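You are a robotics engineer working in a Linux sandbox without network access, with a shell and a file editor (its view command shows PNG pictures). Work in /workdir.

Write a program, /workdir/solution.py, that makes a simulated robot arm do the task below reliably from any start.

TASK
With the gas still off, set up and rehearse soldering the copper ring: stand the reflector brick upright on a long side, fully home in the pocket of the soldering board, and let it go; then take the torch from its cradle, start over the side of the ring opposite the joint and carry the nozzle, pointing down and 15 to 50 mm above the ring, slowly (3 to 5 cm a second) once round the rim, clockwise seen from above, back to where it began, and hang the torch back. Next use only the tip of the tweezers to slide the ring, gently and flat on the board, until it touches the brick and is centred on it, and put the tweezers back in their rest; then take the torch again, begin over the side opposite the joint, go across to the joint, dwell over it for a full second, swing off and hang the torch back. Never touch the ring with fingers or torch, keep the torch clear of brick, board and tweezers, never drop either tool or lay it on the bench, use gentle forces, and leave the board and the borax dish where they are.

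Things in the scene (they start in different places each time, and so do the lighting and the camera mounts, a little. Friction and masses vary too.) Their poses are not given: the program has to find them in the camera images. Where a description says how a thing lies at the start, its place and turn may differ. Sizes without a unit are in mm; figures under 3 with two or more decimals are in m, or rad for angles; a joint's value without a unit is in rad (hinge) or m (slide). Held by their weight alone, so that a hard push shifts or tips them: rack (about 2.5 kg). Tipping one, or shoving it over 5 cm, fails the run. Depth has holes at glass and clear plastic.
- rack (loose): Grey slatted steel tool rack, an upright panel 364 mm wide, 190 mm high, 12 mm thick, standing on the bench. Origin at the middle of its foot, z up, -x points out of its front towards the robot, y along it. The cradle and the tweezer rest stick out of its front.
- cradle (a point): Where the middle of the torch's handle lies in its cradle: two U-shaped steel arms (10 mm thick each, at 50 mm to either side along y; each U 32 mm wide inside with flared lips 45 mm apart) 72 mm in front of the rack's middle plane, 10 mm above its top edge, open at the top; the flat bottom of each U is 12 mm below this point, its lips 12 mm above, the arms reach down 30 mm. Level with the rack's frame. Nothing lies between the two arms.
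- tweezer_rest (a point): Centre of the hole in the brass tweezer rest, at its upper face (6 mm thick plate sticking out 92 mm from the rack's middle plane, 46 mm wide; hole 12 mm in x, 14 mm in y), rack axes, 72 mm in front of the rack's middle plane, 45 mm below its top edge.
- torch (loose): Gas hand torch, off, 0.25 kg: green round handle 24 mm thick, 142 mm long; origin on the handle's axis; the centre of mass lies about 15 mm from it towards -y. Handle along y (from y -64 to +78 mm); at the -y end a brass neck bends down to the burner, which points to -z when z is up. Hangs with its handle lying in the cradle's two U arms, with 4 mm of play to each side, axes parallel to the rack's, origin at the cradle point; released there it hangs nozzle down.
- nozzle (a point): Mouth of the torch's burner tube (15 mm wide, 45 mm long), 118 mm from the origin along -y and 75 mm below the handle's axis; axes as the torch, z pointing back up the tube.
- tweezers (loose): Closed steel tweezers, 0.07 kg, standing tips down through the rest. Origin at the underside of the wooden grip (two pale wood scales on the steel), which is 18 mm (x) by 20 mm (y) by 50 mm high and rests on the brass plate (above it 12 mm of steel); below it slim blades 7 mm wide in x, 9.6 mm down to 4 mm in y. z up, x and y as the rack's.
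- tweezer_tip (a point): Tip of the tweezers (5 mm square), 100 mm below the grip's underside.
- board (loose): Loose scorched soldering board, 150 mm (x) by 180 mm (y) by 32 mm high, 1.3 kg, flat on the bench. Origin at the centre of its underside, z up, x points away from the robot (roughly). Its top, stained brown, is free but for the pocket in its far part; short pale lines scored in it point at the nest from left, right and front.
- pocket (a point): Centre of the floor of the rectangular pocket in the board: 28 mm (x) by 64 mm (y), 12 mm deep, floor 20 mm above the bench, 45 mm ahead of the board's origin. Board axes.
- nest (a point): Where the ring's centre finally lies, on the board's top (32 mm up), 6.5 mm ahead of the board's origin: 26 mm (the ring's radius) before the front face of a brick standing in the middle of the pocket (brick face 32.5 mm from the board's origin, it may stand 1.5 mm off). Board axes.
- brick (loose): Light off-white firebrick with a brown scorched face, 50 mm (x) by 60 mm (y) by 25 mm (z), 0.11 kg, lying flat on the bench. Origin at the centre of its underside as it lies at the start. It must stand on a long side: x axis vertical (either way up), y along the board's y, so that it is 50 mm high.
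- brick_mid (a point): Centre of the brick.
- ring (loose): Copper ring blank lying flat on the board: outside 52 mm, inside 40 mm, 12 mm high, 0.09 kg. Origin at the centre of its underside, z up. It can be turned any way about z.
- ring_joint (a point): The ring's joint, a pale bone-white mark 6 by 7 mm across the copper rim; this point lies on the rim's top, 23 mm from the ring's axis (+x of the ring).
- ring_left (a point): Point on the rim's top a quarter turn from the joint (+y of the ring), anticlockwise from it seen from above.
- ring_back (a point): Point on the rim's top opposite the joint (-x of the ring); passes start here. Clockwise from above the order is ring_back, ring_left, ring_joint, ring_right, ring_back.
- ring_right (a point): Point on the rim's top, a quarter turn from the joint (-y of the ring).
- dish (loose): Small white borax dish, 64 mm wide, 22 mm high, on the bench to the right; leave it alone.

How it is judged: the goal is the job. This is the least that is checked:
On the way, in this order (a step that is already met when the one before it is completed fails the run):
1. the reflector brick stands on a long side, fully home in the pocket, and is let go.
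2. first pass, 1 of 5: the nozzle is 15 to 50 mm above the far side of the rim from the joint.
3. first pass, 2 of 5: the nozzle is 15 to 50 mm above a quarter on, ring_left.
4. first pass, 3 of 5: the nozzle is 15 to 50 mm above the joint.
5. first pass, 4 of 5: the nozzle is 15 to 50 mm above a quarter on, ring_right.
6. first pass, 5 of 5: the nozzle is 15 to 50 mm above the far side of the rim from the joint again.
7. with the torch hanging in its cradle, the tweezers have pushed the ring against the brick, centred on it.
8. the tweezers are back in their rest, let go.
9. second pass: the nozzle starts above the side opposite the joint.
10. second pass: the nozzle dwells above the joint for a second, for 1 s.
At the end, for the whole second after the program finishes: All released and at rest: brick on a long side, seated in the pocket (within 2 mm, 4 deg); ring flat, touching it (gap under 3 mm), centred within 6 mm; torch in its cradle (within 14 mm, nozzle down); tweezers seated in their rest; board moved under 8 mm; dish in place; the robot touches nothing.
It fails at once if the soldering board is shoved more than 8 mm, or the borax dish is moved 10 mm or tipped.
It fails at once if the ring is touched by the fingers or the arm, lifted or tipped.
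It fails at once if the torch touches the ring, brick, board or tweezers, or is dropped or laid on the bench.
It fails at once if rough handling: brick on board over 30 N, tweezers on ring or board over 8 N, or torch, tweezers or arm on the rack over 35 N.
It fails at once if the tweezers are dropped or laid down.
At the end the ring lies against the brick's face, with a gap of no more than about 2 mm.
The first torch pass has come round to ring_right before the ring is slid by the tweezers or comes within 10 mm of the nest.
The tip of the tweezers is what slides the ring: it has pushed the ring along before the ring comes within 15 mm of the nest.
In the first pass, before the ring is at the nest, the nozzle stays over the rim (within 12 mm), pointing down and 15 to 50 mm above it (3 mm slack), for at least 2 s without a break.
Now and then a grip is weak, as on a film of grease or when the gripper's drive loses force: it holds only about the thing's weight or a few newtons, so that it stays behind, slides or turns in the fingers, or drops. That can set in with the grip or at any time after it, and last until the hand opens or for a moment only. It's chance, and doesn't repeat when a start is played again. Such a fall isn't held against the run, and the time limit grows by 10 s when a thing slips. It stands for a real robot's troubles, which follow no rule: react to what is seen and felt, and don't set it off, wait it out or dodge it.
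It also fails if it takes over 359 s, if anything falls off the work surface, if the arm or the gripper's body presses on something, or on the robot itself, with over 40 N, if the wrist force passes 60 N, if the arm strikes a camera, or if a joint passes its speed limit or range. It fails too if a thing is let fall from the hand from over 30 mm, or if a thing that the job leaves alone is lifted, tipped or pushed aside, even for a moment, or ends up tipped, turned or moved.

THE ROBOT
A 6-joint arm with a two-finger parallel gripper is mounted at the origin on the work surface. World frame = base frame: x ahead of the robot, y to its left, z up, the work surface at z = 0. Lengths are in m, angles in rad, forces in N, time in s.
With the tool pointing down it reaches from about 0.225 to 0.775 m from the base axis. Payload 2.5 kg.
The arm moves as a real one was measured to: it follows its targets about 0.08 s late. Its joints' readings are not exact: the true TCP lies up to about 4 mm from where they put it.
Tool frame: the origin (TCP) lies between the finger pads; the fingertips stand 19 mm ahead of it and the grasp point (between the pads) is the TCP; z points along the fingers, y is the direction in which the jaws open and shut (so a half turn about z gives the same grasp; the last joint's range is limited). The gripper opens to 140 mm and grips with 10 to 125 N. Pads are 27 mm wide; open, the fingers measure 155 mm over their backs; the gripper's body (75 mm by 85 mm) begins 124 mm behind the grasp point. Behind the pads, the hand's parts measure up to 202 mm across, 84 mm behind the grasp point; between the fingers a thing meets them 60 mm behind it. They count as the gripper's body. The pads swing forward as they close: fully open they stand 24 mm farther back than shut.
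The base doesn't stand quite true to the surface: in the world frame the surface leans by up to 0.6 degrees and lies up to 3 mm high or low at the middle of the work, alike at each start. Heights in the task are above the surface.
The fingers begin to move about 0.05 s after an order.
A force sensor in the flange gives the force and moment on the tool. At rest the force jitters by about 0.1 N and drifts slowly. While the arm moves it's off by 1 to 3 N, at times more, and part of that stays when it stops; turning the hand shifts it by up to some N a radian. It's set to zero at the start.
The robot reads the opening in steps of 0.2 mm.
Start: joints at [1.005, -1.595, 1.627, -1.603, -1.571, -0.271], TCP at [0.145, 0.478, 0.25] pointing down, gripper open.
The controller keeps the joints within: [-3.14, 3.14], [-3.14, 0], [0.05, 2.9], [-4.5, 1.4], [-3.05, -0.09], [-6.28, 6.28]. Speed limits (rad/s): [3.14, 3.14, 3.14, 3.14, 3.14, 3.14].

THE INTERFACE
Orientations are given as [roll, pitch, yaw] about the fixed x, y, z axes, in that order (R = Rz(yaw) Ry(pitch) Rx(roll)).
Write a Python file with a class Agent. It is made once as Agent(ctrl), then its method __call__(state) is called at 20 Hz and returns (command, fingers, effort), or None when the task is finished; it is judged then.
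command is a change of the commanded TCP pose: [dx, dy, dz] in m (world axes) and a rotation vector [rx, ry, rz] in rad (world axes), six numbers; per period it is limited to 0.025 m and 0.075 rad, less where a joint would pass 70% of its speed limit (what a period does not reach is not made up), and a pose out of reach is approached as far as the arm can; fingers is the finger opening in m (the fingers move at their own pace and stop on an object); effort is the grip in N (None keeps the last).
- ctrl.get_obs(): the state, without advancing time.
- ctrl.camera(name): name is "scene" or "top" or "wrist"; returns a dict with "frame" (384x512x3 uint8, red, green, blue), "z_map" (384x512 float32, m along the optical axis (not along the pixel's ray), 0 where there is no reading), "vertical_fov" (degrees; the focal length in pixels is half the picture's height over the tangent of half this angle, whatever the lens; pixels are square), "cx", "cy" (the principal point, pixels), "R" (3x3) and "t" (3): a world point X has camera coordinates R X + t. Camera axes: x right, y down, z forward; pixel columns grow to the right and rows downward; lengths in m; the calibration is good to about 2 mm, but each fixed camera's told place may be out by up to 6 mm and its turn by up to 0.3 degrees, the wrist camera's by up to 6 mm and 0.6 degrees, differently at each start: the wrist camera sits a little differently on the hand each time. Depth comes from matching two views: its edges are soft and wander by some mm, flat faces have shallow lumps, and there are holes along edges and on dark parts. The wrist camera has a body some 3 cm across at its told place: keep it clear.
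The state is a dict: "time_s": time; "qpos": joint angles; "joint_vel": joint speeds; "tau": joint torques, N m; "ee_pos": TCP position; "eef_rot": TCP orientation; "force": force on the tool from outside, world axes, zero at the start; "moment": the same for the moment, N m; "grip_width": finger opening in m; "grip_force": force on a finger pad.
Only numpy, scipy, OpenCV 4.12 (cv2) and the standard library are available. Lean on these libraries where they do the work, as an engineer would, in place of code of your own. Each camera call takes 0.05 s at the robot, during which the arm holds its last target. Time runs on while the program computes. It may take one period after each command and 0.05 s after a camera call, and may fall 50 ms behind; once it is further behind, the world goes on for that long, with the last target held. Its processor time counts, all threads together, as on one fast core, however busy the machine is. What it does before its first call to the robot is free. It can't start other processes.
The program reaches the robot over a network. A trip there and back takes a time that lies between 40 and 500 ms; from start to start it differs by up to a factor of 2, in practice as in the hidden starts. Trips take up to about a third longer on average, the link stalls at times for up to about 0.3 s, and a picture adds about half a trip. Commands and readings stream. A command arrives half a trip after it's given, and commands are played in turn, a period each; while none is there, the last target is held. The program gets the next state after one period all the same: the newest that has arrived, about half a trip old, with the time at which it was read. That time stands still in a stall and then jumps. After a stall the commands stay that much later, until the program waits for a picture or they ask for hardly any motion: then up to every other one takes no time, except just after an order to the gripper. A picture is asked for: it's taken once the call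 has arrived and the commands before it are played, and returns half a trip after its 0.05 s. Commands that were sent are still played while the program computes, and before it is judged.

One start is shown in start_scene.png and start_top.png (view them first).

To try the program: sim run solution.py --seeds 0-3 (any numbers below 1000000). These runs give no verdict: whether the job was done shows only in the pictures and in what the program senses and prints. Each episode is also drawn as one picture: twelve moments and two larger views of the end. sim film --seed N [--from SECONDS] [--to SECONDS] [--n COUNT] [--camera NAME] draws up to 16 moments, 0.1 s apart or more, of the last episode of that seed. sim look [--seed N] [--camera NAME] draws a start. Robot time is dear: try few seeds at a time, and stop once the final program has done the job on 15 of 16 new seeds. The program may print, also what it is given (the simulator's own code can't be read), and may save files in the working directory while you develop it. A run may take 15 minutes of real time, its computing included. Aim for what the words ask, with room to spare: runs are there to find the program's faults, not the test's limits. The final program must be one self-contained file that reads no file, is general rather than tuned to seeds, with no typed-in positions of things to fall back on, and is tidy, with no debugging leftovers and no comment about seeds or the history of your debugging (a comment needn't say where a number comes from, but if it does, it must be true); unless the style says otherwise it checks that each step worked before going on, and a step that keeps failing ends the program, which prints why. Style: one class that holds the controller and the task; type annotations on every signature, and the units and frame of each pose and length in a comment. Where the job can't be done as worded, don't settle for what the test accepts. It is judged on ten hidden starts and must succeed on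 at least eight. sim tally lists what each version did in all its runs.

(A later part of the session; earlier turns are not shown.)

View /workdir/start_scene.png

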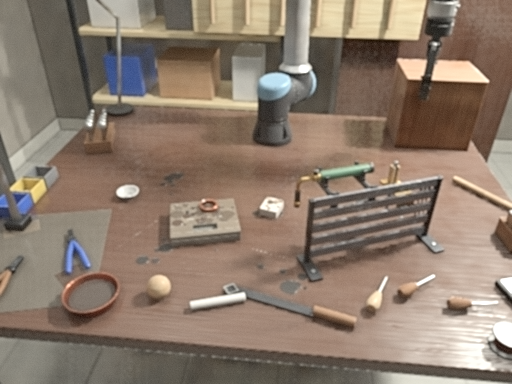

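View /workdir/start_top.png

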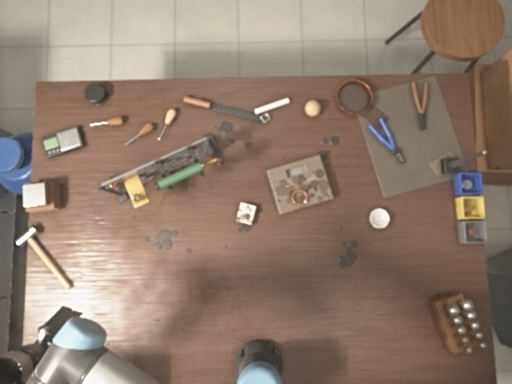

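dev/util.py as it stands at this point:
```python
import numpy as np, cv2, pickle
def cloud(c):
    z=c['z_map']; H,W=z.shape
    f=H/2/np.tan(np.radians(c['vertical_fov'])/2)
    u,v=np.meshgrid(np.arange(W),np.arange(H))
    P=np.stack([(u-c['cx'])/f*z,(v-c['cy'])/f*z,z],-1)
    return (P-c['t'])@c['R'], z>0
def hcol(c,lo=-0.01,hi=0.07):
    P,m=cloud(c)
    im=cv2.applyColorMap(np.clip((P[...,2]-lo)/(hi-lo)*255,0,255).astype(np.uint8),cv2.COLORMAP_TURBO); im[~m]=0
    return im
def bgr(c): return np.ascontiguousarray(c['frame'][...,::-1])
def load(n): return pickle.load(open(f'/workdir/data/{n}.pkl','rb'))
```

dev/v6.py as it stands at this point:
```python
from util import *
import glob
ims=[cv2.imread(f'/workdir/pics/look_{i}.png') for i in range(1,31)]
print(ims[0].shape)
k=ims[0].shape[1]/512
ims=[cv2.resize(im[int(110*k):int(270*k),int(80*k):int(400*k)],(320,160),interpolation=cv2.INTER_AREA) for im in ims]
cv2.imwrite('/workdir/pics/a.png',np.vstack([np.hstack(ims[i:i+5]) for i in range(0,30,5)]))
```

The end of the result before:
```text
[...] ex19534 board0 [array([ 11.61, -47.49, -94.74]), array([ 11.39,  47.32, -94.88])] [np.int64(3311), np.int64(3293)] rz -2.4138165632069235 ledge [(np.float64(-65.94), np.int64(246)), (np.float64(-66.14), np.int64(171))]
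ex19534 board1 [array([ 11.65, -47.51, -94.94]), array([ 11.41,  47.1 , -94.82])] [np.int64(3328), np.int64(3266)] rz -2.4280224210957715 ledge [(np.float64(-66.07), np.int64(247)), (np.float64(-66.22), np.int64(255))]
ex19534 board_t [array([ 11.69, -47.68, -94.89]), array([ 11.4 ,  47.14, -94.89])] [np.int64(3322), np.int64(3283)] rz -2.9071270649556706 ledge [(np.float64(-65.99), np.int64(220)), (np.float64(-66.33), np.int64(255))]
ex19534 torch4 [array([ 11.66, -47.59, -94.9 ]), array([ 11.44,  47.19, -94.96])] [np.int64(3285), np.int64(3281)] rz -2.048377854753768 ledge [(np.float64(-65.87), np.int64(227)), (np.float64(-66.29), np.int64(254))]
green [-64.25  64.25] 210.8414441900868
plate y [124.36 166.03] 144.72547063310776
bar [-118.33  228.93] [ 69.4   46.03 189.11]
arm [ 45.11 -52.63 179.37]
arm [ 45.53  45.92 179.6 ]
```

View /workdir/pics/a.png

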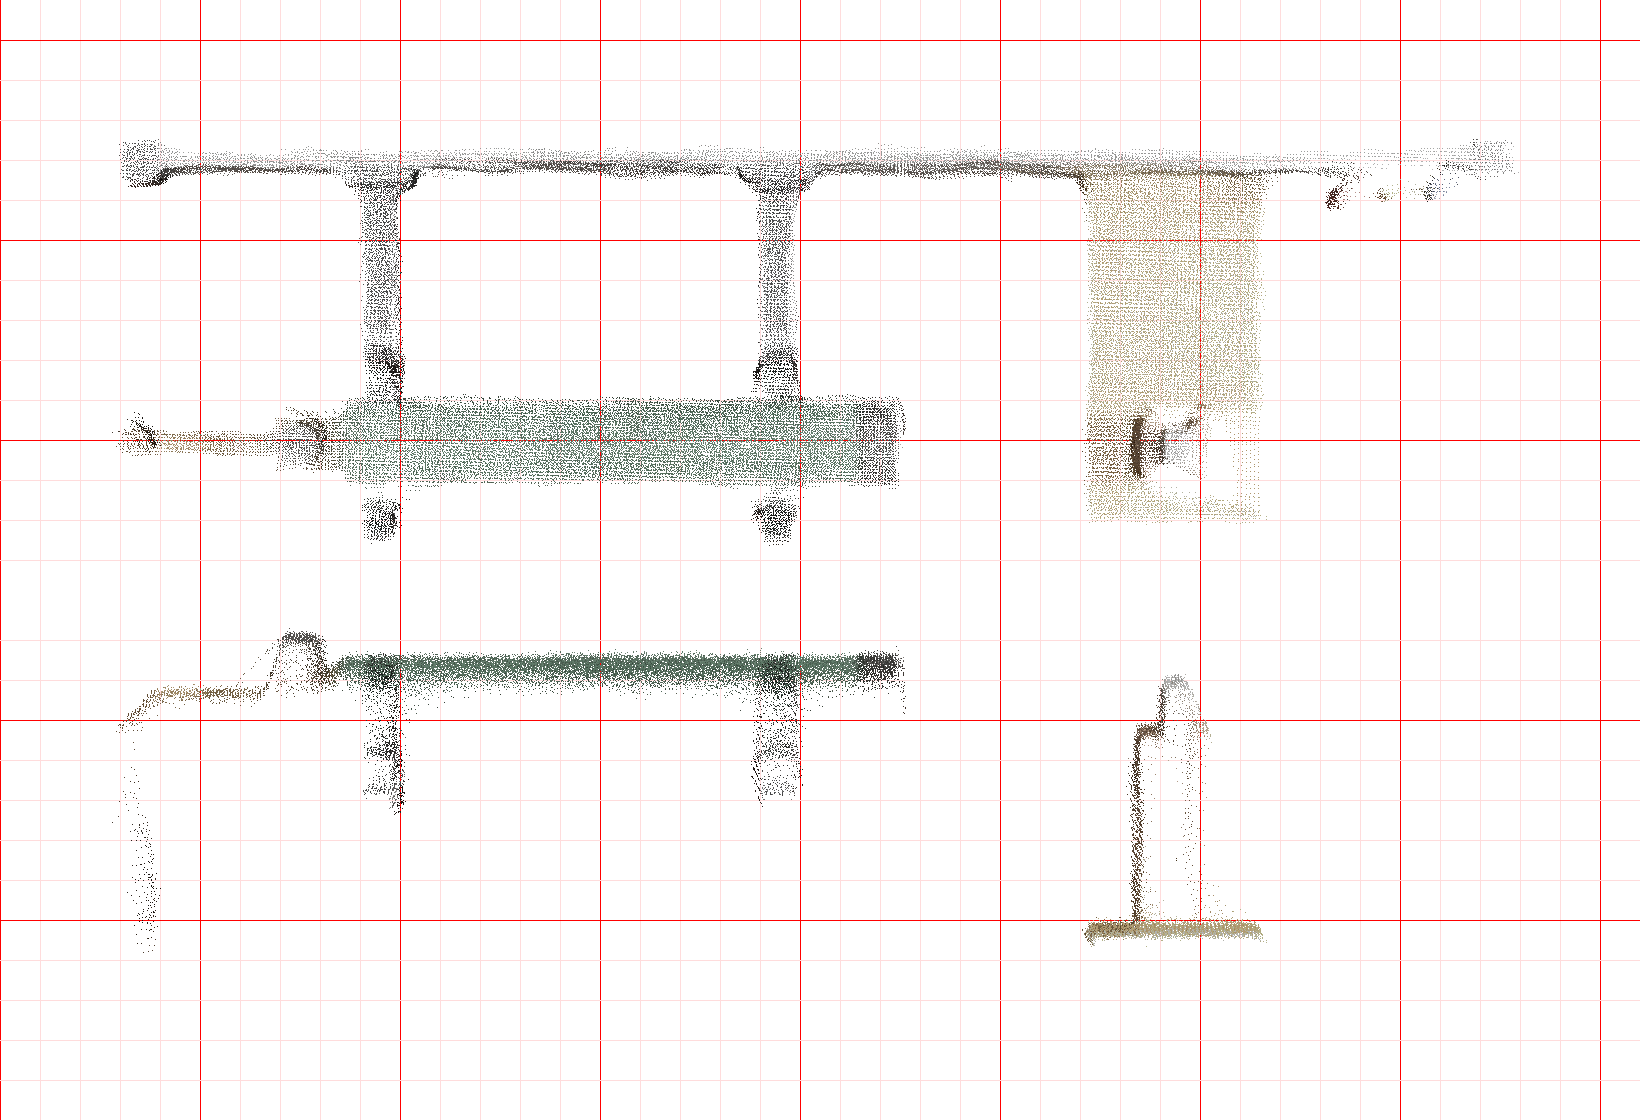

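```bash
cd /workdir; cat > solution.py <<'EOF'
"""Set up and rehearse soldering a copper ring, with the gas off.

Units are m, rad, N and s, except that part drawings are in mm where a comment says so.
A pose is a 4x4 matrix that maps the frame of a thing into the frame its comment names.
"World" is the base frame as the joint readings give it. That is a few mm out, differently
in each posture, so every target is measured again with the wrist camera from close by.
"""
from collections.abc import Callable, Generator, Sequence
from types import SimpleNamespace
from typing import Any

import cv2
import numpy as np
from scipy.optimize import least_squares
from scipy.spatial.transform import Rotation

Array = np.ndarray
Vector = Sequence[float] | Array
Pose = np.ndarray
View = SimpleNamespace
Steps = Generator[Array, None, Any]  # yields one motion command per period
inv = np.linalg.inv
norm = np.linalg.norm


class Agent:
    """The controller and the task. A step that goes wrong raises RuntimeError and is tried again."""

    PERIOD = 0.05  # s
    ATTEMPTS = 4
    UP = np.array([0.0, 0.0, 1.0])  # z axis of any frame

    CRADLE = np.array([-0.072, -0.060, 0.200])  # m, rack frame
    REST = np.array([-0.072, 0.090, 0.145])  # m, rack frame
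    NOZZLE = np.array([0.0, -0.118, -0.075])  # m, torch frame
    TIP = np.array([0.0, 0.0, -0.100])  # m, tweezers frame
    SEAT = np.array([0.045, 0.0, 0.045])  # m, board frame: centre of the seated brick
    BOARD_TOP = 0.032  # m, board frame
    RING_HEIGHT = 0.012  # m
    RING_OUTER, RING_RIM = 0.026, 0.023  # m, radii

    NOZZLE_HEIGHT = 0.037  # m above the ring, which also clears the brick
    PASS_SPEED = 0.04  # m/s
    DWELL = 1.4  # s
    TIP_HEIGHT = 0.005  # m above the board

    VIEW_OPENING = 0.080  # m
    OPENING = {"brick": 0.080, "torch": 0.046, "tweezers": 0.042}  # m, around the thing
    WIDTH = {"brick": 0.060, "torch": 0.024, "tweezers": 0.019}  # m, on the thing
    EFFORT = {"brick": 35.0, "torch": 45.0, "tweezers": 35.0}  # N

    def __init__(self, ctrl: Any) -> None:
        self.ctrl = ctrl
        self.models = self._make_models()
        self.panel = self._box((0, 0, 95), (12, 364, 190), 15)[::3, :3]  # m, rack frame
        self.state = ctrl.get_obs()
        self.target = self._tcp()  # commanded TCP pose, world
        self.yaw = self._split(self.target)[0]  # rad, of the target, not wrapped
        self.opening = float(self.state["grip_width"])  # m, commanded
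        self.effort = 20.0  # N
        self.mount = inv(self.target) @ self._told_pose(ctrl.camera("wrist"))  # told camera pose, tool frame
        self.mount_error = np.eye(4)  # takes the told camera pose to the true one, tool frame
        self.depth_scale = 1.0
        self.poses: dict[str, Pose] = {}  # things where last seen, world
        self.held: str | None = None
        self.in_hand = np.eye(4)  # the held thing, tool frame
        self.held_width: float | None = None  # m, opening that is being watched
        self.ring_reach = 0.0168  # m from the ring's centre to the tip that draws it along
        self.steps = self._task()

    def __call__(self, state: dict[str, Any]) -> tuple[Array, float, float] | None:
        self.state = state
        command = next(self.steps, None)
        return None if command is None else (command, self.opening, self.effort)

    # ------------------------------------------------------------------ the task

    def _task(self) -> Steps:
        plan: list[tuple[str, Callable[[], Steps]]] = [
            ("survey the bench", self._survey),
            ("seat the brick", self._seat_brick),
            ("first pass", self._first_pass),
            ("hang the torch", lambda: self._stow("torch")),
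            ("slide the ring", self._slide_ring),
            ("put the tweezers back", lambda: self._stow("tweezers")),
            ("second pass", self._second_pass),
            ("hang the torch again", lambda: self._stow("torch")),
        ]
        for title, step in plan:
            for attempt in range(self.ATTEMPTS):
                try:
                    if attempt:
                        yield from self._recover()
                    yield from step()
                    self._say(f"{title}: done")
                    break
                except RuntimeError as trouble:
                    self._say(f"{title}: {trouble}")
            else:
                self._say(f"giving up: '{title}' failed {self.ATTEMPTS} times")
                return
        self._say("finished")

    def _say(self, text: str) -> None:
        print(f"[{self.state['time_s']:5.1f} s] {text}")

    def _survey(self) -> Steps:
        """Place board and rack roughly, then calibrate the wrist camera by turning it over the board."""
        top = self._view(self.ctrl.camera("top"), wrist=False)
        self.poses["board"] = self._guess_board(top, 0.010)
        torch = self._guess_handle(top)
        self.poses["torch"] = self._pose(torch[:3, 3], (0, 0, np.arctan(-torch[0, 1] / torch[1, 1])))
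        self.poses["rack"] = self.poses["torch"] @ self._pose(-self.CRADLE)
        self.poses["tweezers"] = self.poses["rack"] @ self._pose(self.REST)
        self.opening = self.VIEW_OPENING
        pictures = []
        for height, turn in ((0.19, np.pi / 2), (0.12, np.pi / 2), (0.12, 0.0), (0.12, -np.pi / 2)):
            yield from self._travel(self.poses["board"] @ self._hand((0, 0, height), turn))
            pictures.append((yield from self._look()).picture)
        self._calibrate(pictures)

    def _seat_brick(self) -> Steps:
        seat = self._pose(self.SEAT, (0, -np.pi / 2, 0)) @ self._pose(turn=(0, 0, np.pi))  # brick, board frame
        yield from self._search("brick")
        yield from self._pick("brick")
        yield from self._move(self._raised(self.target, 0.03), 0.08)
        yield from self._move(self.target @ self._pose((0, 0, -0.07)), 0.15)
        for height in (0.045, 0.018):  # m above the pocket's floor
            yield from self._travel(self._carrying(self.poses["board"] @ self._raised(seat, height)), height > 0.02)
            view = yield from self._inspect()
            self._measure(view, "board")
        yield from self._move(self._carrying(self.poses["board"] @ self._raised(seat, 0.015)), 0.02)
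        yield from self._creep(self._carrying(self.poses["board"] @ self._raised(seat, -0.001)), 0.004, 2.5)
        short = (inv(self.poses["board"]) @ self.target @ self.in_hand)[2, 3] - self.SEAT[2]  # m
        if short > 0.003:
            raise RuntimeError(f"the brick stopped {short * 1000:.0f} mm short of the pocket's floor")
        yield from self._release()
        yield from self._move(self._raised(self.target, 0.05), 0.1)
        yield from self._view_board()
        if not self._brick_seated():
            raise RuntimeError("the brick is not home in the pocket")

    def _brick_seated(self) -> bool:
        brick = inv(self.poses["board"]) @ self.poses["brick"]  # board frame
        return bool(np.all(abs(brick[:3, 3] - self.SEAT) < (0.0025, 0.003, 0.0015))
                    and min(abs(brick[2, 0]), abs(brick[1, 1])) > np.cos(np.radians(4)))

    def _view_board(self) -> Steps:
        """With an empty hand, measure board, brick, ring and joint from straight above the ring."""
        self.opening = self.VIEW_OPENING
        yield from self._travel(self.poses["board"] @ self._hand((-0.06, 0, 0.12), 0.0))
        view = yield from self._look()
        for name in ("board", "brick"):
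            self._measure(view, name)
        self._measure_ring(view)
        self._measure_joint(view)

    def _first_pass(self) -> Steps:
        yield from self._take("torch")
        yield from self._start_pass()
        count = round(2 * np.pi * self.RING_RIM / self.PASS_SPEED / self.PERIOD)
        for angle in np.linspace(np.pi, -np.pi, count + 1)[1:]:
            yield from self._tick(self._nozzle_over(self.RING_RIM * np.cos(angle), self.RING_RIM * np.sin(angle)))
        yield from self._settle()
        yield from self._end_pass(self._raised(self.target, 0.04))

    def _second_pass(self) -> Steps:
        yield from self._view_board()
        yield from self._take("torch")
        yield from self._start_pass()
        count = round(2 * self.RING_RIM / self.PASS_SPEED / self.PERIOD)
        for x in np.linspace(-self.RING_RIM, self.RING_RIM, count + 1)[1:]:
            yield from self._tick(self._nozzle_over(x, 0.0))
        yield from self._settle()
        yield from self._wait(self.DWELL)
        yield from self._end_pass(self._pose(self.poses["board"][:3, :3] @ (-0.05, 0.03, 0.04)) @ self.target)

    def _nozzle_over(self, x: float, y: float, extra: float = 0.0) -> Pose:
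        """TCP pose (world) with the nozzle pointing down over x, y (m, ring frame), `extra` m too high."""
        torch = self.poses["board"] @ self._pose(turn=(0, 0, np.pi / 2))  # handle towards the robot
        torch[:3, 3] = self._apply(self.poses["ring"], (x, y, self.RING_HEIGHT + self.NOZZLE_HEIGHT + extra))
        return self._carrying(torch @ self._pose(-self.NOZZLE))

    def _start_pass(self) -> Steps:
        """Bring the nozzle straight down over the side opposite the joint."""
        yield from self._travel(self._nozzle_over(-self.RING_RIM, 0.0, 0.035))
        yield from self._check_hold()
        yield from self._move(self._nozzle_over(-self.RING_RIM, 0.0), 0.06)
        yield from self._settle()

    def _end_pass(self, away: Pose) -> Steps:
        """Leave for the TCP pose `away` (world); the pass counts only if the torch sat still in the hand."""
        yield from self._move(away, 0.08)
        yield from self._check_hold()

    def _slide_ring(self) -> Steps:
        """Draw the ring along by its inner wall: towed like that, it follows the tip and cannot veer off."""
        yield from self._take("tweezers")
        ring = (inv(self.poses["board"]) @ self.poses["ring"])[:2, 3]  # m, board frame
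        yield from self._travel(self._tip_at(ring, 0.025))
        touched = False
        for _ in range(7):
            view = yield from self._check_hold()
            for name in ("board", "brick"):
                self._measure(view, name)
            self._measure_ring(view)
            ring, nest = self._ring_and_nest()
            if touched and nest[0] - ring[0] < 0.0005 and abs(nest[1] - ring[1]) < 0.002:
                yield from self._move(self._tip_at(ring, 0.05), 0.06)
                return
            touched = norm(nest - ring) < 0.008
            aim = nest + (0.0008 if touched else -0.005, 0.0)  # m, board frame
            way = (aim - ring) / norm(aim - ring)
            if not (yield from self._creep(self._tip_at(ring, self.TIP_HEIGHT), 0.012, 3.0)):
                raise RuntimeError("the tip met something on its way into the ring")
            yield from self._move(self._tip_at(ring + way * (self.ring_reach - 0.003), self.TIP_HEIGHT), 0.025)
            yield from self._creep(self._tip_at(aim + way * self.ring_reach, self.TIP_HEIGHT),
                                   0.003 if touched else 0.010, 3.0)
            yield from self._move(self._tip_at(aim, self.TIP_HEIGHT), 0.025)
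        raise RuntimeError("the ring does not come to rest against the brick")

    def _ring_and_nest(self) -> tuple[Array, Array]:
        """Centre of the ring and where it touches the middle of the brick (m, x and y, board frame)."""
        to_board = inv(self.poses["board"])
        ring, brick = (to_board @ self.poses["ring"])[:2, 3], (to_board @ self.poses["brick"])[:2, 3]
        return ring, brick - (0.0125 + self.RING_OUTER, 0.0)

    def _tip_at(self, place: Array, height: float) -> Pose:
        """TCP pose (world) with the tweezers upright, their tip `height` m over `place` (m, board frame)."""
        return self._carrying(self.poses["board"] @ self._pose(np.r_[place, self.BOARD_TOP + height] - self.TIP))

    # ------------------------------------------------------------------ taking and putting back

    def _home(self, tool: str) -> Pose:
        """Pose (world) of a tool in its holder."""
        return self.poses["rack"] @ self._pose(self.CRADLE if tool == "torch" else self.REST)

    def _view_holder(self, tool: str) -> Generator[Array, None, bool]:
        """Measure the rack, and the tool if it is in its holder; tell whether it is."""
        self.opening = self.VIEW_OPENING
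        yield from self._travel(self._home(tool) @ self._hand((0, 0.01, 0.075 if tool == "torch" else 0.11), -np.pi / 2))
        view = yield from self._look()
        self._measure(view, "rack", [self.poses["rack"] @ self._pose((x, y, z)) for x in (0, -0.01, 0.01)
                                     for y in (0, -0.01, 0.01) for z in (0, -0.01)])
        pose, support = self._best_fit(view, tool, [self._home(tool)])
        if support < 0.6:
            return False
        self.poses[tool] = pose
        return True

    def _take(self, tool: str) -> Steps:
        if not (yield from self._view_holder(tool)):
            raise RuntimeError(f"{tool} not in the holder")
        yield from self._pick(tool)
        yield from self._move(self._pose(self.poses["rack"][:3, 2] * (0.04 if tool == "torch" else 0.115)) @ self.target, 0.08)
        yield from self._inspect()
        yield from self._move(self._pose(self.poses["rack"][:3, 0] * -0.07) @ self.target, 0.15)

    def _stow(self, tool: str) -> Steps:
        above = 0.035 if tool == "torch" else 0.112
        yield from self._travel(self._carrying(self._home(tool) @ self._pose((-0.07, 0, above))))
        yield from self._move(self._carrying(self._home(tool) @ self._pose((0, 0, above))), 0.12)
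        view = yield from self._inspect()
        self._measure(view, "rack")
        yield from self._move(self._carrying(self._home(tool) @ self._pose((0, 0, above - 0.007))), 0.03)
        for height, speed in ((above - 0.02, 0.008), (0.006, 0.03), (-0.001, 0.004)):
            if not (yield from self._creep(self._carrying(self._home(tool) @ self._pose((0, 0, height))), speed, 3.0)):
                break
        short = (inv(self._home(tool)) @ self.target @ self.in_hand)[2, 3]
        if short > 0.003:
            raise RuntimeError(f"{tool} stopped {short * 1000:.0f} mm short of home")
        yield from self._release()
        yield from self._move(self.target @ self._pose((0, 0, -0.06)), 0.12)
        if not (yield from self._view_holder(tool)):
            raise RuntimeError(f"{tool} not in the holder")

    def _grasps(self, name: str) -> list[Pose]:
        """TCP poses in the frame of the thing."""
        if name == "torch":
            return [self._hand((0, -0.015, -0.008), -np.pi / 2)]
        if name == "tweezers":
            return [self._hand((0, 0, 0.030), -np.pi / 2)]
        return [self._hand((-0.014, 0, 0.0125), np.pi, -np.pi / 4)]

    def _pick(self, name: str) -> Steps:
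        grasp = self._grasps(name)[0]
        self.opening = self.OPENING[name]
        if name == "brick":
            turns = [self.poses[name] @ self._pose(turn=turn) for turn in np.pi * np.r_[np.eye(3), np.zeros((1, 3))]]
            turns = [pose for pose in turns if (pose @ grasp)[2, 2] < -0.55]
            self.poses[name] = max(turns, key=lambda pose: norm(self._apply(pose @ grasp, (0, 0, -0.2)) - self.poses["rack"][:3, 3]))
            yield from self._travel(self.poses[name] @ grasp @ self._pose((0, 0, -0.13)))
            yield from self._move(self.poses[name] @ grasp @ self._pose((0, 0, -0.055)), 0.12)
            self._measure((yield from self._look()), name)
        goal = self.poses[name] @ grasp
        yield from self._move(goal @ self._pose((0, 0, -0.05)), 0.1)
        yield from self._move(goal @ self._pose((0, 0, -0.008)), 0.06)
        yield from self._move(goal, 0.02)
        yield from self._settle()
        self.effort = self.EFFORT[name]
        yield from self._set_fingers(0.0)
        self.held, self.in_hand = name, inv(self.target) @ self.poses[name]
        self.held_width = self.state["grip_width"]
        if abs(self.held_width - self.WIDTH[name]) > 0.004:
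            raise RuntimeError(f"the fingers closed to {self.held_width * 1000:.0f} mm on the {name}")

    def _release(self) -> Steps:
        name, self.held, self.held_width = self.held, None, None
        self.poses[name] = self.target @ self.in_hand
        yield from self._set_fingers(self.OPENING[name])

    def _carrying(self, pose: Pose) -> Pose:
        """TCP pose (world) that puts the held thing at `pose` (world)."""
        return pose @ inv(self.in_hand)

    def _inspect(self) -> Generator[Array, None, View]:
        """Measure how the held thing sits in the hand."""
        view = yield from self._look()
        self._measure(view, self.held, [view.tcp @ self.in_hand])
        self.in_hand = inv(view.tcp) @ self.poses[self.held]
        return view

    def _check_hold(self) -> Generator[Array, None, View]:
        view = yield from self._inspect()
        return view

    def _recover(self) -> Steps:
        raise RuntimeError("no recovery")
        yield

    def _search(self, name: str) -> Steps:
        middle = (self.poses["board"][:3, 3] + self.poses["torch"][:3, 3]) / 2
        yield from self._travel(self._hand((middle[0] - 0.13, middle[1], 0.25), -0.3))
        view = yield from self._look()
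        self._measure(view, name, self._guess_blocks(view))

    # ------------------------------------------------------------------ motion

    def _tcp(self) -> Pose:
        """Measured TCP pose, world."""
        return self._pose(self.state["ee_pos"], Rotation.from_euler("xyz", self.state["eef_rot"]).as_rotvec())

    def _tick(self, goal: Pose) -> Steps:
        """Command the TCP pose `goal` (world) for one period, and watch the grip."""
        turn = Rotation.from_matrix(goal[:3, :3] @ self.target[:3, :3].T).as_rotvec()
        command = np.r_[goal[:3, 3] - self.target[:3, 3], turn]
        self.target = goal
        self.yaw += self._wrap(self._split(goal)[0] - self.yaw)
        yield command
        if self.held_width is not None and abs(self.state["grip_width"] - self.held_width) > 0.003:
            self.held_width = None
            raise RuntimeError(f"the {self.held} slipped")

    def _wait(self, seconds: float) -> Steps:
        end = self.state["time_s"] + seconds
        while self.state["time_s"] < end:
            yield from self._tick(self.target)

    def _settle(self) -> Steps:
        """Wait until the readings show the arm at its target, or show that it gets no nearer."""
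        deadline = self.state["time_s"] + 1.5
        while self.state["time_s"] < deadline:
            yield from self._tick(self.target)
            distance, angle = self._apart(self._tcp(), self.target)
            if distance < 0.0002 and angle < 0.001 and max(abs(self.state["joint_vel"])) < 0.01:
                return

    def _between(self, start: Pose, goal: Pose, shares: Array) -> list[Pose]:
        """TCP poses (world) at the given shares of the straight way from `start` to `goal` (world)."""
        (yaw0, lean0), (yaw1, lean1) = self._split(start), self._split(goal)
        yaw0 = self.yaw + self._wrap(yaw0 - self.yaw)
        yaw1 = yaw0 + self._wrap(yaw1 - yaw0)
        if abs(yaw1) > 4.0:  # go the long way round rather than wind up the last joint
            yaw1 = self._wrap(yaw1)
        return [self._pose(start[:3, 3] + u * (goal[:3, 3] - start[:3, 3]), lean0 + u * (lean1 - lean0))
                @ self._hand((0, 0, 0), yaw0 + u * (yaw1 - yaw0)) for u in shares]

    def _move(self, goal: Pose, speed: float) -> Steps:
        """Move smoothly in a straight line to the TCP pose `goal` (world), at up to `speed` m/s."""
        distance = norm(goal[:3, 3] - self.target[:3, 3])
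        angle = 2 * self._apart(self.target, self._between(self.target, goal, [0.5])[0])[1]
        if distance < 1e-5 and angle < 1e-4:
            return
        seconds = max(1.5 * distance / speed, 1.5 * angle / 1.1, np.sqrt(6 * distance / 0.8), np.sqrt(6 * angle / 3.0))
        u = np.linspace(0, 1, int(seconds / self.PERIOD) + 2)[1:]
        for pose in self._between(self.target, goal, u * u * (3 - 2 * u)):
            yield from self._tick(pose)

    def _creep(self, goal: Pose, speed: float, limit: float) -> Generator[Array, None, bool]:
        """Move at `speed` m/s to the TCP pose `goal` (world), unless the force against the motion
        rises by `limit` N: then return to where that began. Tell whether the goal was reached."""
        yield from self._settle()
        forces = []
        for _ in range(5):
            yield from self._tick(self.target)
            forces.append(self.state["force"])
        tare, way = np.mean(forces, axis=0), goal[:3, 3] - self.target[:3, 3]
        count = int(norm(way) / speed / self.PERIOD) + 1
        path = self._between(self.target, goal, np.linspace(0, 1, count + 1)[1:])
        free = self._tcp()
        for step in range(count + 25):
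            yield from self._tick(path[min(step, count - 1)])
            forces.append(self.state["force"])
            against = (tare - np.array(forces[-2:])) @ way / max(norm(way), 1e-9)
            if against.min() > limit or against[-1] > 2.5 * limit:
                yield from self._tick(free)
                yield from self._settle()
                return False
            if against[-1] < limit:
                free = self._tcp()
            if step >= count + 2 and self._apart(self._tcp(), goal)[0] < 0.0002:
                break
        return True

    def _travel(self, goal: Pose, plan: bool = True) -> Steps:
        """Go to the TCP pose `goal` (world) by the lowest route that keeps clear of things."""
        route = [goal]
        if plan:
            obstacles = self._obstacles(self.held)
            routes = [[goal]] + [[self._raised(end, max(level - end[2, 3], 0.0)) for end in (self.target, goal)] + [goal]
                                 for level in np.arange(0.12, 0.42, 0.04)]
            costs = []
            for route in routes:
                gaps = [self._clearance(pose, obstacles) for start, end in zip([self.target] + route, route)
                        for pose in self._between(start, end, np.linspace(0, 1, 2 + int(self._apart(start, end)[0] / 0.025)))]
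                costs.append(max(0.02 - min(gaps), 0.0))
                if costs[-1] == 0:
                    break
            route = routes[int(np.argmax(np.array(costs) <= min(costs) + 0.002))]
        for pose in route:
            yield from self._move(pose, 0.22 if self.held else 0.3)
        for _ in range(3):
            yield from self._settle()
            if self._apart(self._tcp(), goal)[0] < 0.0005:
                return
            self.target = self._tcp()  # the controller clipped part of the way
            yield from self._move(goal, 0.1)
        raise RuntimeError("the arm cannot reach its goal")

    def _obstacles(self, ignore: str | None) -> Array:
        """Points on the known things (m, world)."""
        points = [self._apply(pose, self.models[name][::6, :3]) for name, pose in self.poses.items() if name != ignore]
        return np.vstack(points + [self._apply(self.poses["rack"], self.panel)])

    def _clearance(self, tcp: Pose, obstacles: Array) -> float:
        """Least distance (m) from the hand at `tcp` (world), and what it holds, to `obstacles` (m, world)."""
        half = max(self.opening, self.WIDTH.get(self.held, 0.0)) / 2
        boxes = [(tcp, (0, 0, -0.014), (0.014, half + 0.008, 0.033)),  # frame, centre and half size (m)
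                 (tcp, (0, 0, -0.095), (0.020, half / 2 + 0.062, 0.040)),
                 (tcp, (0.015, 0, -0.250), (0.070, 0.050, 0.126))]
        if self.held:
            points = self.models[self.held][:, :3]
            boxes.append((tcp @ self.in_hand, (points.max(0) + points.min(0)) / 2, np.ptp(points, axis=0) / 2))
        gaps = []
        for frame, centre, size in boxes:
            gaps.append((abs(self._apply(inv(frame), obstacles) - centre) - size).max(axis=1).min())
        return float(min(gaps))

    def _set_fingers(self, opening: float) -> Steps:
        """Order an opening (m) and wait until the fingers have moved and stopped."""
        self.opening = opening
        start, history = self.state["time_s"], []
        while self.state["time_s"] < start + 3.0:
            yield from self._tick(self.target)
            history.append((self.state["time_s"], self.state["grip_width"]))
            recent = [width for time, width in history if time > history[-1][0] - 0.25]
            moved = abs(history[-1][1] - history[0][1]) > 0.002 or abs(history[-1][1] - opening) < 0.001
            if moved and len(recent) > 2 and np.ptp(recent) < 0.0003:
                return

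    # ------------------------------------------------------------------ cameras

    def _look(self) -> Generator[Array, None, View]:
        yield from self._settle()
        picture = self.ctrl.camera("wrist")
        yield from self._tick(self.target)
        return self._view(picture)

    def _told_pose(self, picture: dict[str, Any]) -> Pose:
        """Camera pose (world) as the robot tells it."""
        return inv(self._pose(picture["t"], Rotation.from_matrix(picture["R"]).as_rotvec()))

    def _view(self, picture: dict[str, Any], wrist: bool = True) -> View:
        """A picture with its camera and TCP poses (world) and a point per pixel (m, world, NaN at holes)."""
        camera, depth = self._told_pose(picture), picture["z_map"]
        tcp = camera @ inv(self.mount)
        if wrist:
            camera, depth = tcp @ self.mount_error @ self.mount, depth * self.depth_scale
        focal = depth.shape[0] / 2 / np.tan(np.radians(picture["vertical_fov"]) / 2)  # pixels
        centre = np.array([picture["cx"], picture["cy"]])  # pixels
        rays = np.dstack([(np.dstack(np.indices(depth.shape)[::-1]) - centre) / focal, np.ones(depth.shape)])
        return View(picture=picture, camera=camera, tcp=tcp, focal=focal, centre=centre,
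                    points=self._apply(camera, rays * np.where(depth > 0, depth, np.nan)[..., None]),
                    colour=cv2.GaussianBlur(picture["frame"].astype(np.float32), (0, 0), 0.6),
                    nearest=cv2.erode(np.where(depth > 0, depth, 9).astype(np.float32), np.ones((5, 5))))

    def _project(self, view: View, points: Array) -> tuple[Array, Array]:
        """Pixels (column, row) and depths (m) of `points` (m, world)."""
        local = self._apply(inv(view.camera), points)
        return (local[..., :2] / local[..., 2:] * view.focal + view.centre).astype(np.float32), local[..., 2]

    def _calibrate(self, pictures: list[dict[str, Any]]) -> None:
        """Find the wrist camera's true mount and depth scale, from views of the board and of the fingers."""
        corners = np.array([(x, y, self.BOARD_TOP) for x in (-0.075, 0.075) for y in (-0.09, 0.09)])  # m, board frame
        for _ in range(2):
            views, seen = [self._view(picture) for picture in pictures], []
            for view in views:
                self._measure(view, "board", [self._guess_board(view, 0.003)])
                seen.append(self._apply(inv(view.camera) @ self.poses["board"], corners))  # m, camera frame

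            def spread(x: Array) -> Array:
                mount = self._pose((x[0], x[1], 0), (x[2], x[3], 0)) @ self.mount_error @ self.mount
                world = np.array([self._apply(view.tcp @ mount, points * (1 + x[4])) for view, points in zip(views, seen)])
                return (world - world.mean(axis=0)).ravel()

            best = least_squares(spread, np.zeros(5))
            if best.fun.std() > 0.001:
                raise RuntimeError("the views of the board disagree")
            self.mount_error = self._pose((*best.x[:2], 0), (*best.x[2:4], 0)) @ self.mount_error
            self.depth_scale *= 1 + best.x[4]
        # Turning shows neither a shift along the tool axis nor a twist about it. The fingers do: at
        # VIEW_OPENING they have side faces at x = 0.0115 and ledges at z = -0.0687 (m, tool frame).
        view = self._view(pictures[-1])
        hand = self._apply(inv(view.tcp), view.points).reshape(-1, 3)
        left, right = (np.median(hand[np.all(abs(hand - (0.0115, y, -0.092)) < (0.002, 0.03, 0.017), axis=1)], axis=0)
                       for y in (-0.05, 0.05))
        ledges = hand[np.all(abs(abs(hand) - (0, 0.057, 0.0687)) < (0.004, 0.003, 0.010), axis=1)]
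        if len(ledges) < 50:
            raise RuntimeError("the fingers are not seen where they should be")
        twist = (right[0] - left[0]) / (right[1] - left[1])
        self.mount_error = self._pose((0, 0, -0.0687 - np.median(ledges[:, 2])), (0, 0, twist)) @ self.mount_error
        view = self._view(pictures[-1])
        self._measure(view, "board", [self._guess_board(view, 0.003)])
        self._measure_ring(view)

    def _heights(self, view: View) -> Array:
        """Height of each pixel's point above the bench (m); NaN out of the arm's range."""
        points = view.points
        radius = np.hypot(points[..., 0], points[..., 1])
        near = (radius > 0.2) & (radius < 0.8) & (points[..., 0] > 0.15)
        bench = points[near & (abs(points[..., 2]) < 0.025)][::20]
        plane = least_squares(lambda p: bench[:, :2] @ p[:2] + p[2] - bench[:, 2], (0, 0, np.median(bench[:, 2])),
                              loss="cauchy", f_scale=0.002).x
        return np.where(near, points[..., 2] - points[..., :2] @ plane[:2] - plane[2], np.nan)

    def _blobs(self, mask: Array, least: int) -> list[Array]:
        """Masks of the connected parts of `mask` with at least `least` pixels, largest first."""
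        cleaned = cv2.medianBlur(mask.astype(np.uint8), 3)
        _, labels, stats, _ = cv2.connectedComponentsWithStats(cleaned, connectivity=4)
        areas = stats[1:, cv2.CC_STAT_AREA]
        return [(labels == i + 1) & mask for i in np.argsort(-areas) if areas[i] >= least]

    def _rectangle(self, points: Array) -> tuple[Array, Array, float]:
        """Centre (m), short and long side (m) and direction of the short side (rad) of 2D `points` (m)."""
        centre, sides, degrees = cv2.minAreaRect((points * 1000).astype(np.float32))
        angle = np.radians(degrees + (90 if sides[0] > sides[1] else 0))
        return np.array(centre) / 1000, np.sort(sides) / 1000, float(np.arctan(np.tan(angle)))

    def _guess_board(self, view: View, slack: float) -> Pose:
        """Rough pose (world) of the board, from the points within `slack` m of the height of its top."""
        for blob in self._blobs(abs(self._heights(view) - self.BOARD_TOP) < slack, 500):
            centre, sides, yaw = self._rectangle(view.points[blob][:, :2])
            if np.all(abs(sides - (0.15, 0.18)) < 0.025):
                return self._pose((*centre, np.median(view.points[blob][:, 2]) - self.BOARD_TOP), (0, 0, yaw))
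        raise RuntimeError("the board is not seen")

    def _guess_handle(self, view: View) -> Pose:
        """Rough pose (world) of the torch's green handle: y along it, either way, and z upwards."""
        red, green, blue = np.moveaxis(view.colour, 2, 0)
        for blob in self._blobs((green > 1.12 * red + 3) & (green > blue) & np.isfinite(self._heights(view)), 80):
            points = view.points[blob]
            points = points[norm(points - np.median(points, axis=0), axis=1) < 0.075]
            points = points[abs(points[:, 2] - np.median(points[:, 2])) < 0.02]
            axis = np.linalg.svd(points - points.mean(axis=0), full_matrices=False)[2][0]
            if 0.09 < np.ptp(points @ axis) < 0.15:
                across = np.cross(axis, self.UP) / norm(axis[:2])
                pose = self._pose(points.mean(axis=0) - 0.009 * self.UP)
                pose[:3, :3] = np.c_[across, axis, np.cross(across, axis)]
                return pose
        raise RuntimeError("the torch is not seen")

    def _guess_blocks(self, view: View) -> list[Pose]:
        guesses = []
        for blob in self._blobs(abs(self._heights(view) - 0.025) < 0.003, 300):
            centre, sides, yaw = self._rectangle(view.points[blob][:, :2])
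            if np.all(abs(sides - (0.05, 0.06)) < 0.01):
                guesses.append(self._pose((*centre, np.median(view.points[blob][:, 2]) - 0.0125), (0, 0, yaw)))
        return guesses

    def _measure(self, view: View, name: str, guesses: list[Pose] | None = None) -> None:
        """Update the pose of a thing, starting from `guesses` (world) or from where it was last seen."""
        pose, support = self._best_fit(view, name, [self.poses[name]] if guesses is None else guesses)
        if support < 0.6:
            raise RuntimeError(f"the {name} is not seen where expected")
        self.poses[name] = pose

    def _best_fit(self, view: View, name: str, guesses: list[Pose]) -> tuple[Pose, float]:
        """The best supported pose (world) reached from `guesses` (world), and its support."""
        best = (np.eye(4), 0.0)
        for guess in guesses:
            best = max(best, self._fit(view, name, guess), key=lambda fit: fit[1])
            if best[1] > 0.85:
                break
        return best

    def _fit(self, view: View, name: str, pose: Pose) -> tuple[Pose, float]:
        """Fit a model's faces to the depth and its edges to the colour edges, starting at `pose` (world).
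        Returns the pose (world) and its support: the share of the model in sight that the picture confirms."""
        model = self.models[name]
        is_edge, is_limb = model[:, 9] > 0, model[:, 9] == 2
        size = np.array(view.nearest.shape[::-1])
        for gate in (0.007, 0.005, 0.003, 0.002, 0.002, 0.0015):  # m, farthest a match may lie
            points, normals = self._apply(pose, model[:, :3]), model[:, 3:6] @ pose[:3, :3].T
            rays = points - view.camera[:3, 3]
            rays /= norm(rays, axis=1, keepdims=True)
            facing = -np.sum(normals * rays, axis=1)
            pixels, depths = self._project(view, points)
            column, row = np.clip(np.rint(pixels), 0, size - 1).astype(int).T
            in_sight = (np.where(is_limb, abs(facing) < 0.09, facing > np.where(is_edge, 0.05, 0.15))
                        & np.all((pixels > 4) & (pixels < size - 5), axis=1)
                        & (view.nearest[row, column] > depths - 0.02 - gate))
            misses = np.sum((view.points[row, column] - points) * normals, axis=1)  # m
            in_sight &= is_edge | np.isfinite(misses)
            edges = np.flatnonzero(in_sight & is_edge)
            if len(edges) < 10:
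                return pose, 0.0
            across = np.cross(model[edges, 6:9] @ pose[:3, :3].T, rays[edges])
            normals[edges] = across / norm(across, axis=1, keepdims=True)
            offsets = np.arange(-gate - 0.001, gate + 0.00101, 0.00025)  # m
            lines = self._project(view, points[edges, None] + offsets[:, None] * normals[edges, None])[0]
            profiles = cv2.remap(view.colour, lines[..., 0], lines[..., 1], cv2.INTER_CUBIC)
            contrast, offsets = norm(profiles[:, 6:] - profiles[:, :-6], axis=2), offsets[3:-3]
            peak = np.argmax(contrast * np.exp(-(offsets / gate) ** 2 / 4), axis=1)
            misses[edges] = np.where(contrast.max(axis=1) > 8, offsets[peak], np.inf)
            matched = in_sight & (abs(misses) < gate)
            if matched.sum() < 30:
                return pose, 0.0
            pivot = points[matched].mean(axis=0)
            jacobian = np.c_[normals[matched], np.cross(points[matched] - pivot, normals[matched])]
            change = np.zeros(6)
            for _ in range(4):
                weights = 1 / (1 + ((misses[matched] - jacobian @ change) * 3 / gate) ** 2)
                weighted = jacobian.T * weights
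                change = np.linalg.solve(weighted @ jacobian + np.diag([0.3] * 3 + [3e-4] * 3), weighted @ misses[matched])
            pose = self._pose(pivot + change[:3], change[3:]) @ self._pose(-pivot) @ pose
        self._last = (pixels, in_sight, matched, is_edge)
        return pose, min(matched[in_sight & kind].sum() / max((in_sight & kind).sum(), 20) for kind in (is_edge, ~is_edge))

    def _measure_ring(self, view: View) -> None:
        """Update the ring's place. It keeps the board's axes until its joint is measured."""
        points = self._apply(inv(self.poses["board"]), view.points).reshape(-1, 3)  # m, board frame
        rim = points[np.all(abs(points - (-0.022, 0, 0.043)) < (0.053, 0.09, 0.003), axis=1), :2]
        if len(rim) < 100:
            raise RuntimeError("the ring is not seen on the board")
        centre = least_squares(lambda c: norm(rim - c, axis=1) - self.RING_RIM, np.median(rim, axis=0),
                               loss="cauchy", f_scale=0.003).x
        self._measure(view, "ring", [self.poses["board"] @ self._pose((*centre, self.BOARD_TOP))])
        top = self._apply(inv(self.poses["board"]) @ self.poses["ring"], (0, 0, self.RING_HEIGHT))  # m, board frame
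        self.poses["ring"] = self.poses["board"] @ self._pose((top[0], top[1], self.BOARD_TOP))

    def _measure_joint(self, view: View) -> None:
        """Turn the ring's pose so that its x axis points at the white mark on the rim."""
        angles, radii = np.meshgrid(np.radians(np.arange(360)), self.RING_RIM + np.linspace(-0.002, 0.002, 5))
        rim = np.dstack([radii * np.cos(angles), radii * np.sin(angles), np.full(radii.shape, self.RING_HEIGHT)])
        pixels = self._project(view, self._apply(self.poses["ring"], rim))[0]
        blue = cv2.remap(view.colour[..., 2], pixels[..., 0], pixels[..., 1], cv2.INTER_LINEAR)
        paleness = np.mean([np.roll(blue.min(axis=0), shift) for shift in range(-7, 8)], axis=0)
        joint = int(paleness.argmax())
        if paleness[joint] < 1.15 * np.roll(paleness, -joint)[20:-20].max():
            raise RuntimeError("the ring's joint is not seen")
        self.poses["ring"] = self.poses["ring"] @ self._pose(turn=(0, 0, np.radians(joint)))

    # ------------------------------------------------------------------ models
    # A model has a row per sample, in the frame of its thing: place (m), outward normal, direction
    # of the edge, and kind (0 face, 1 edge, 2 line on a round face that is an edge when seen side on).

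    def _make_models(self) -> dict[str, Array]:
        """Sizes in mm. The brick's origin is its centre; the other frames are those of the task."""
        flat, box, tube = self._flat, self._box, self._tube
        pocket = flat((45, 0, 32), (14, 0, 0), (0, 32, 0))
        top = flat((0, 0, 32), (75, 0, 0), (0, 90, 0), 5)
        top = top[(top[:, 9] > 0) | ((norm(top[:, :2] - (-0.015, 0), axis=1) > 0.05)
                                     & np.any(abs(top[:, :2] - (0.045, 0)) > (0.017, 0.035), axis=1))]
        ring = [np.c_[self._circle((0, 0, 12), (0, 0, 1), radius)[:, :9], np.full(72, kind)]
                for radius, kind in ((20, 1), (23, 0), (26, 1))]
        blades = [flat((0, side * 3.4, -50), (-side * 3.5, 0, 0), (0, side * 1.4, 50)) for side in (-1, 1)]
        blades += [flat((side * 3.5, 0, -50), (0, side * 3, 0), (0, 0, 50)) for side in (-1, 1)]
        parts = {
            "board": [top, pocket[pocket[:, 9] > 0]],
            "brick": [box((0, 0, 0), (50, 60, 25))],
            "ring": ring,
            "rack": [flat((0, 0, 190), (4, 0, 0), (0, 162, 0)), flat((-50, 90, 145), (42, 0, 0), (0, 23, 0)),
                     flat((-30, -110, 180), (20, 0, 0), (0, 5, 0)), flat((-30, -10, 180), (20, 0, 0), (0, 5, 0))],
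            "torch": [tube((0, -64, 0), (0, 64, 0), 12), tube((0, 64, 0), (0, 78, 0), 12),
                      tube((0, -75, 9), (0, -75, 19), 6), tube((0, -110, 0), (0, -86, 0), 4.5),
                      tube((0, -118, -75), (0, -118, -30), 7.5)],
            "tweezers": [box((0, 0, 25), (18, 20, 50)), box((0, 0, 56), (10, 6, 12))] + blades,
        }
        return {name: np.vstack(rows) for name, rows in parts.items()}

    def _flat(self, centre: Vector, a: Vector, b: Vector, step: float = 3.0) -> Array:
        """Rectangle with half sides `a` and `b`, facing along a x b, sampled every `step` (all mm)."""
        centre, a, b = np.array([centre, a, b], dtype=float)
        normal = np.cross(a, b) / norm(a) / norm(b)

        def marks(half: Array, margin: float, pitch: float) -> Array:
            span = max(norm(half) - margin, 0.0)
            count = int(2 * span / pitch) + 1
            return np.linspace(-span, span, count)[:, None] * half / norm(half) * (count > 1)

        rows = [np.r_[(centre + i + j) / 1000, normal, 0, 0, 0, 0] for i in marks(a, 2.5, step) for j in marks(b, 2.5, step)]
        rows += [np.r_[(centre + i + side * other) / 1000, normal, along / norm(along), 1]
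                 for along, other in ((a, b), (b, a)) for side in (-1, 1) for i in marks(along, 1.5, max(2, step / 2))]
        return np.array(rows)

    def _box(self, centre: Vector, size: Vector, step: float = 3.0) -> Array:
        """Box (mm)."""
        half = np.diag(size) / 2
        return np.vstack([self._flat(centre + side * half[k], side * half[k - 2], half[k - 1], step)
                          for k in range(3) for side in (-1, 1)])

    def _circle(self, centre: Vector, axis: Vector, radius: float, count: int = 72) -> Array:
        """Circular edge (mm) of a face whose normal is the unit vector `axis`, which is not along x."""
        angles = np.linspace(0, 2 * np.pi, count, endpoint=False)
        spokes = Rotation.from_rotvec(np.outer(angles, axis)).apply((1, 0, 0))
        return np.c_[(centre + radius * spokes) / 1000, np.tile(axis, (count, 1)), np.cross(axis, spokes), np.ones(count)]

    def _tube(self, start: Vector, end: Vector, radius: float) -> Array:
        """Cylinder (mm)."""
        length = norm(np.subtract(end, start))
        axis = np.subtract(end, start) / length
        rows = []
        for along in np.linspace(0, length, int(length / 3) + 1):
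            circle = self._circle(start + along * axis, axis, radius, 36)
            places, spokes = circle[:, :3], np.cross(circle[:, 6:9], axis)
            if along in (0, length):
                rows.append(np.c_[places, spokes + axis * (0.7 if along else -0.7), circle[:, 6:]][::2])
            else:
                rows.append(np.c_[places, spokes, np.tile(axis, (36, 1)), np.full(36, 2)])
                rows.append(np.c_[places, spokes, np.zeros((36, 4))][::2 if radius > 10 else 4])
        return np.vstack(rows)

    # ------------------------------------------------------------------ geometry

    @staticmethod
    def _pose(place: Vector = (0, 0, 0), turn: Vector = (0, 0, 0)) -> Pose:
        """Pose from a position (m) and a rotation vector (rad), both in the parent frame."""
        pose = np.eye(4)
        pose[:3, :3], pose[:3, 3] = cv2.Rodrigues(np.array(turn, dtype=float))[0], place
        return pose

    def _hand(self, place: Vector, yaw: float, tilt: float = 0.0) -> Pose:
        """TCP pose at `place` (m, any frame with z up), pointing down with the camera on the side `yaw`,
        then tilted about the jaw axis so that the fingers point `tilt` towards that side."""
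        return self._pose(place, (0, 0, yaw)) @ self._pose(turn=(0, -tilt, 0)) @ np.diag([1.0, -1.0, -1.0, 1.0])

    def _split(self, tcp: Pose) -> tuple[float, Array]:
        """Yaw of a TCP pose (world), and the rotation vector (world) by which it leans from pointing down."""
        axis = np.cross(-self.UP, tcp[:3, 2])
        lean = axis * np.arctan2(norm(axis), -tcp[2, 2]) / max(norm(axis), 1e-12)
        upright = self._pose(turn=-lean) @ tcp
        return float(np.arctan2(upright[1, 0], upright[0, 0])), lean

    def _raised(self, pose: Pose, height: float) -> Pose:
        """`pose` shifted by `height` m along z of its parent frame."""
        return self._pose(height * self.UP) @ pose

    @staticmethod
    def _apply(pose: Pose, points: Vector) -> Array:
        """`points` (m, in the frame of `pose`) in its parent frame."""
        return np.asarray(points) @ pose[:3, :3].T + pose[:3, 3]

    @staticmethod
    def _apart(a: Pose, b: Pose) -> tuple[float, float]:
        """Distance (m) and angle (rad) between two poses in the same frame."""
        return float(norm(a[:3, 3] - b[:3, 3])), float(Rotation.from_matrix(a[:3, :3].T @ b[:3, :3]).magnitude())

    @staticmethod
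    def _wrap(angle: float) -> float:
        return (angle + np.pi) % (2 * np.pi) - np.pi
EOF
cat > dev/off.py <<'EOF'
import sys; sys.path.insert(0,'/workdir')
from util import *
import solution
from scipy.spatial.transform import Rotation as Rot
np.set_printoptions(precision=2,suppress=True,linewidth=180)
class C:
    def __init__(s): s.d=load('start0')
    def get_obs(s): return s.d['st']
    def camera(s,n): return s.d[n]
class A(solution.Agent):
    dbg=None
def show(T): return np.r_[T[:3,3]*1000,Rot.from_matrix(T[:3,:3]).as_euler('xyz',degrees=True)]
def overlay(a,V,name,T,k=4,size=150):
    m=a.models[name]; p=a._apply(T,m[:,:3]); n=m[:,3:6]@T[:3,:3].T; r=p-V.camera[:3,3]; r/=np.linalg.norm(r,axis=1)[:,None]; f=-(n*r).sum(1)
    uv,z=a._project(V,p); vis=np.where(m[:,9]==2,abs(f)<.09,f>.05)&(m[:,9]>0)
    im=cv2.resize(np.ascontiguousarray(V.picture['frame'][...,::-1]),None,fx=k,fy=k,interpolation=cv2.INTER_CUBIC)
    for q in uv[vis]: cv2.circle(im,tuple(np.rint((q+.5)*k-.5).astype(int)),1,(0,255,0) if name!='torch' else (0,0,255),-1)
    c=(np.clip(uv[vis],0,[511,383]).min(0)+np.clip(uv[vis],0,[511,383]).max(0))/2
    x,y=np.clip(c-size/2,0,[512-size,384-size]).astype(int)
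    return im[y*k:(y+size)*k,x*k:(x+size)*k].copy()
def sheet(ims,n=3,path='/workdir/pics/a.png',s=None):
    s=s or ims[0].shape[0]; ims=[cv2.resize(i,(s,s),interpolation=cv2.INTER_AREA) for i in ims]
    while len(ims)%n: ims.append(ims[0]*0)
    cv2.imwrite(path,np.vstack([np.hstack(ims[i:i+n]) for i in range(0,len(ims),n)]))
EOF
cat > dev/t1.py <<'EOF'
from off import *
import time
ims=[]
for i in range(8):
    a=A(C()); V=a._view(load(f'start{i}')['top'],False); print(show(a._guess_board(V,.01)),show(a._guess_handle(V)))
for key in ('ex6174','ex16060','ex19534'):
    d=load(key)['pics']; a=A(C()); t=time.time()
    a._calibrate([d[n] for n in('board_low','board1','board0','board5')]); print(time.time()-t,show(a.mount_error),a.depth_scale)
    for n in('board0','board1','board5','board_low','board_t'):
        V=a._view(d[n]); T,s=a._fit(V,'board',a.poses['board']); a.poses['board']=T; a._measure_ring(V); a._measure_joint(V); print(n,show(T),s,show(np.linalg.inv(T)@a.poses['ring']),a._fit(V,'ring',a.poses['ring'])[1])
    V=a._view(d['f80']); T,s=a._best_fit(V,'brick',a._guess_blocks(V)); print('brick',show(T),s)
    for n in('brick','brick2','brick_t'):
        V=a._view(d[n]); T2,s=a._fit(V,'brick',T); print(n,show(T2),s)
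    torch=a._guess_handle(a._view(d['top'],False)); T0=a._pose(torch[:3, 3], (0, 0, np.arctan(-torch[0, 1] / torch[1, 1]))); R0=T0@a._pose(-a.CRADLE)
    for n in('torch3','torch4','tw0','tw1','torch0'):
        V=a._view(d[n]); t=time.time(); R,s=a._best_fit(V,'rack',[R0@a._pose((x,y,z)) for x in(0,-.01,.01) for y in(0,-.01,.01) for z in(0,-.01)]); print(n,'rack',show(R),s,time.time()-t)
        if key=='ex6174' and n in('torch3','tw0','tw1'): ims.append(overlay(a,V,'rack',R,size=300))
        for nm,o in(('torch',a.CRADLE),('tweezers',a.REST)):
            H=R@a._pose(o); T,s=a._fit(V,nm,H); print('     ',nm,show(np.linalg.inv(H)@T),s)
            if key=='ex6174' and (n,nm) in(('torch4','torch'),('torch0','torch'),('torch3','torch'),('tw0','tweezers'),('tw1','tweezers'),('torch0','tweezers')): ims.append(overlay(a,V,nm,T,size=270 if nm=='torch' else 100,k=4 if nm=='torch' else 6))
sheet(ims,s=600)
EOF
cd dev; python3 t1.py
```

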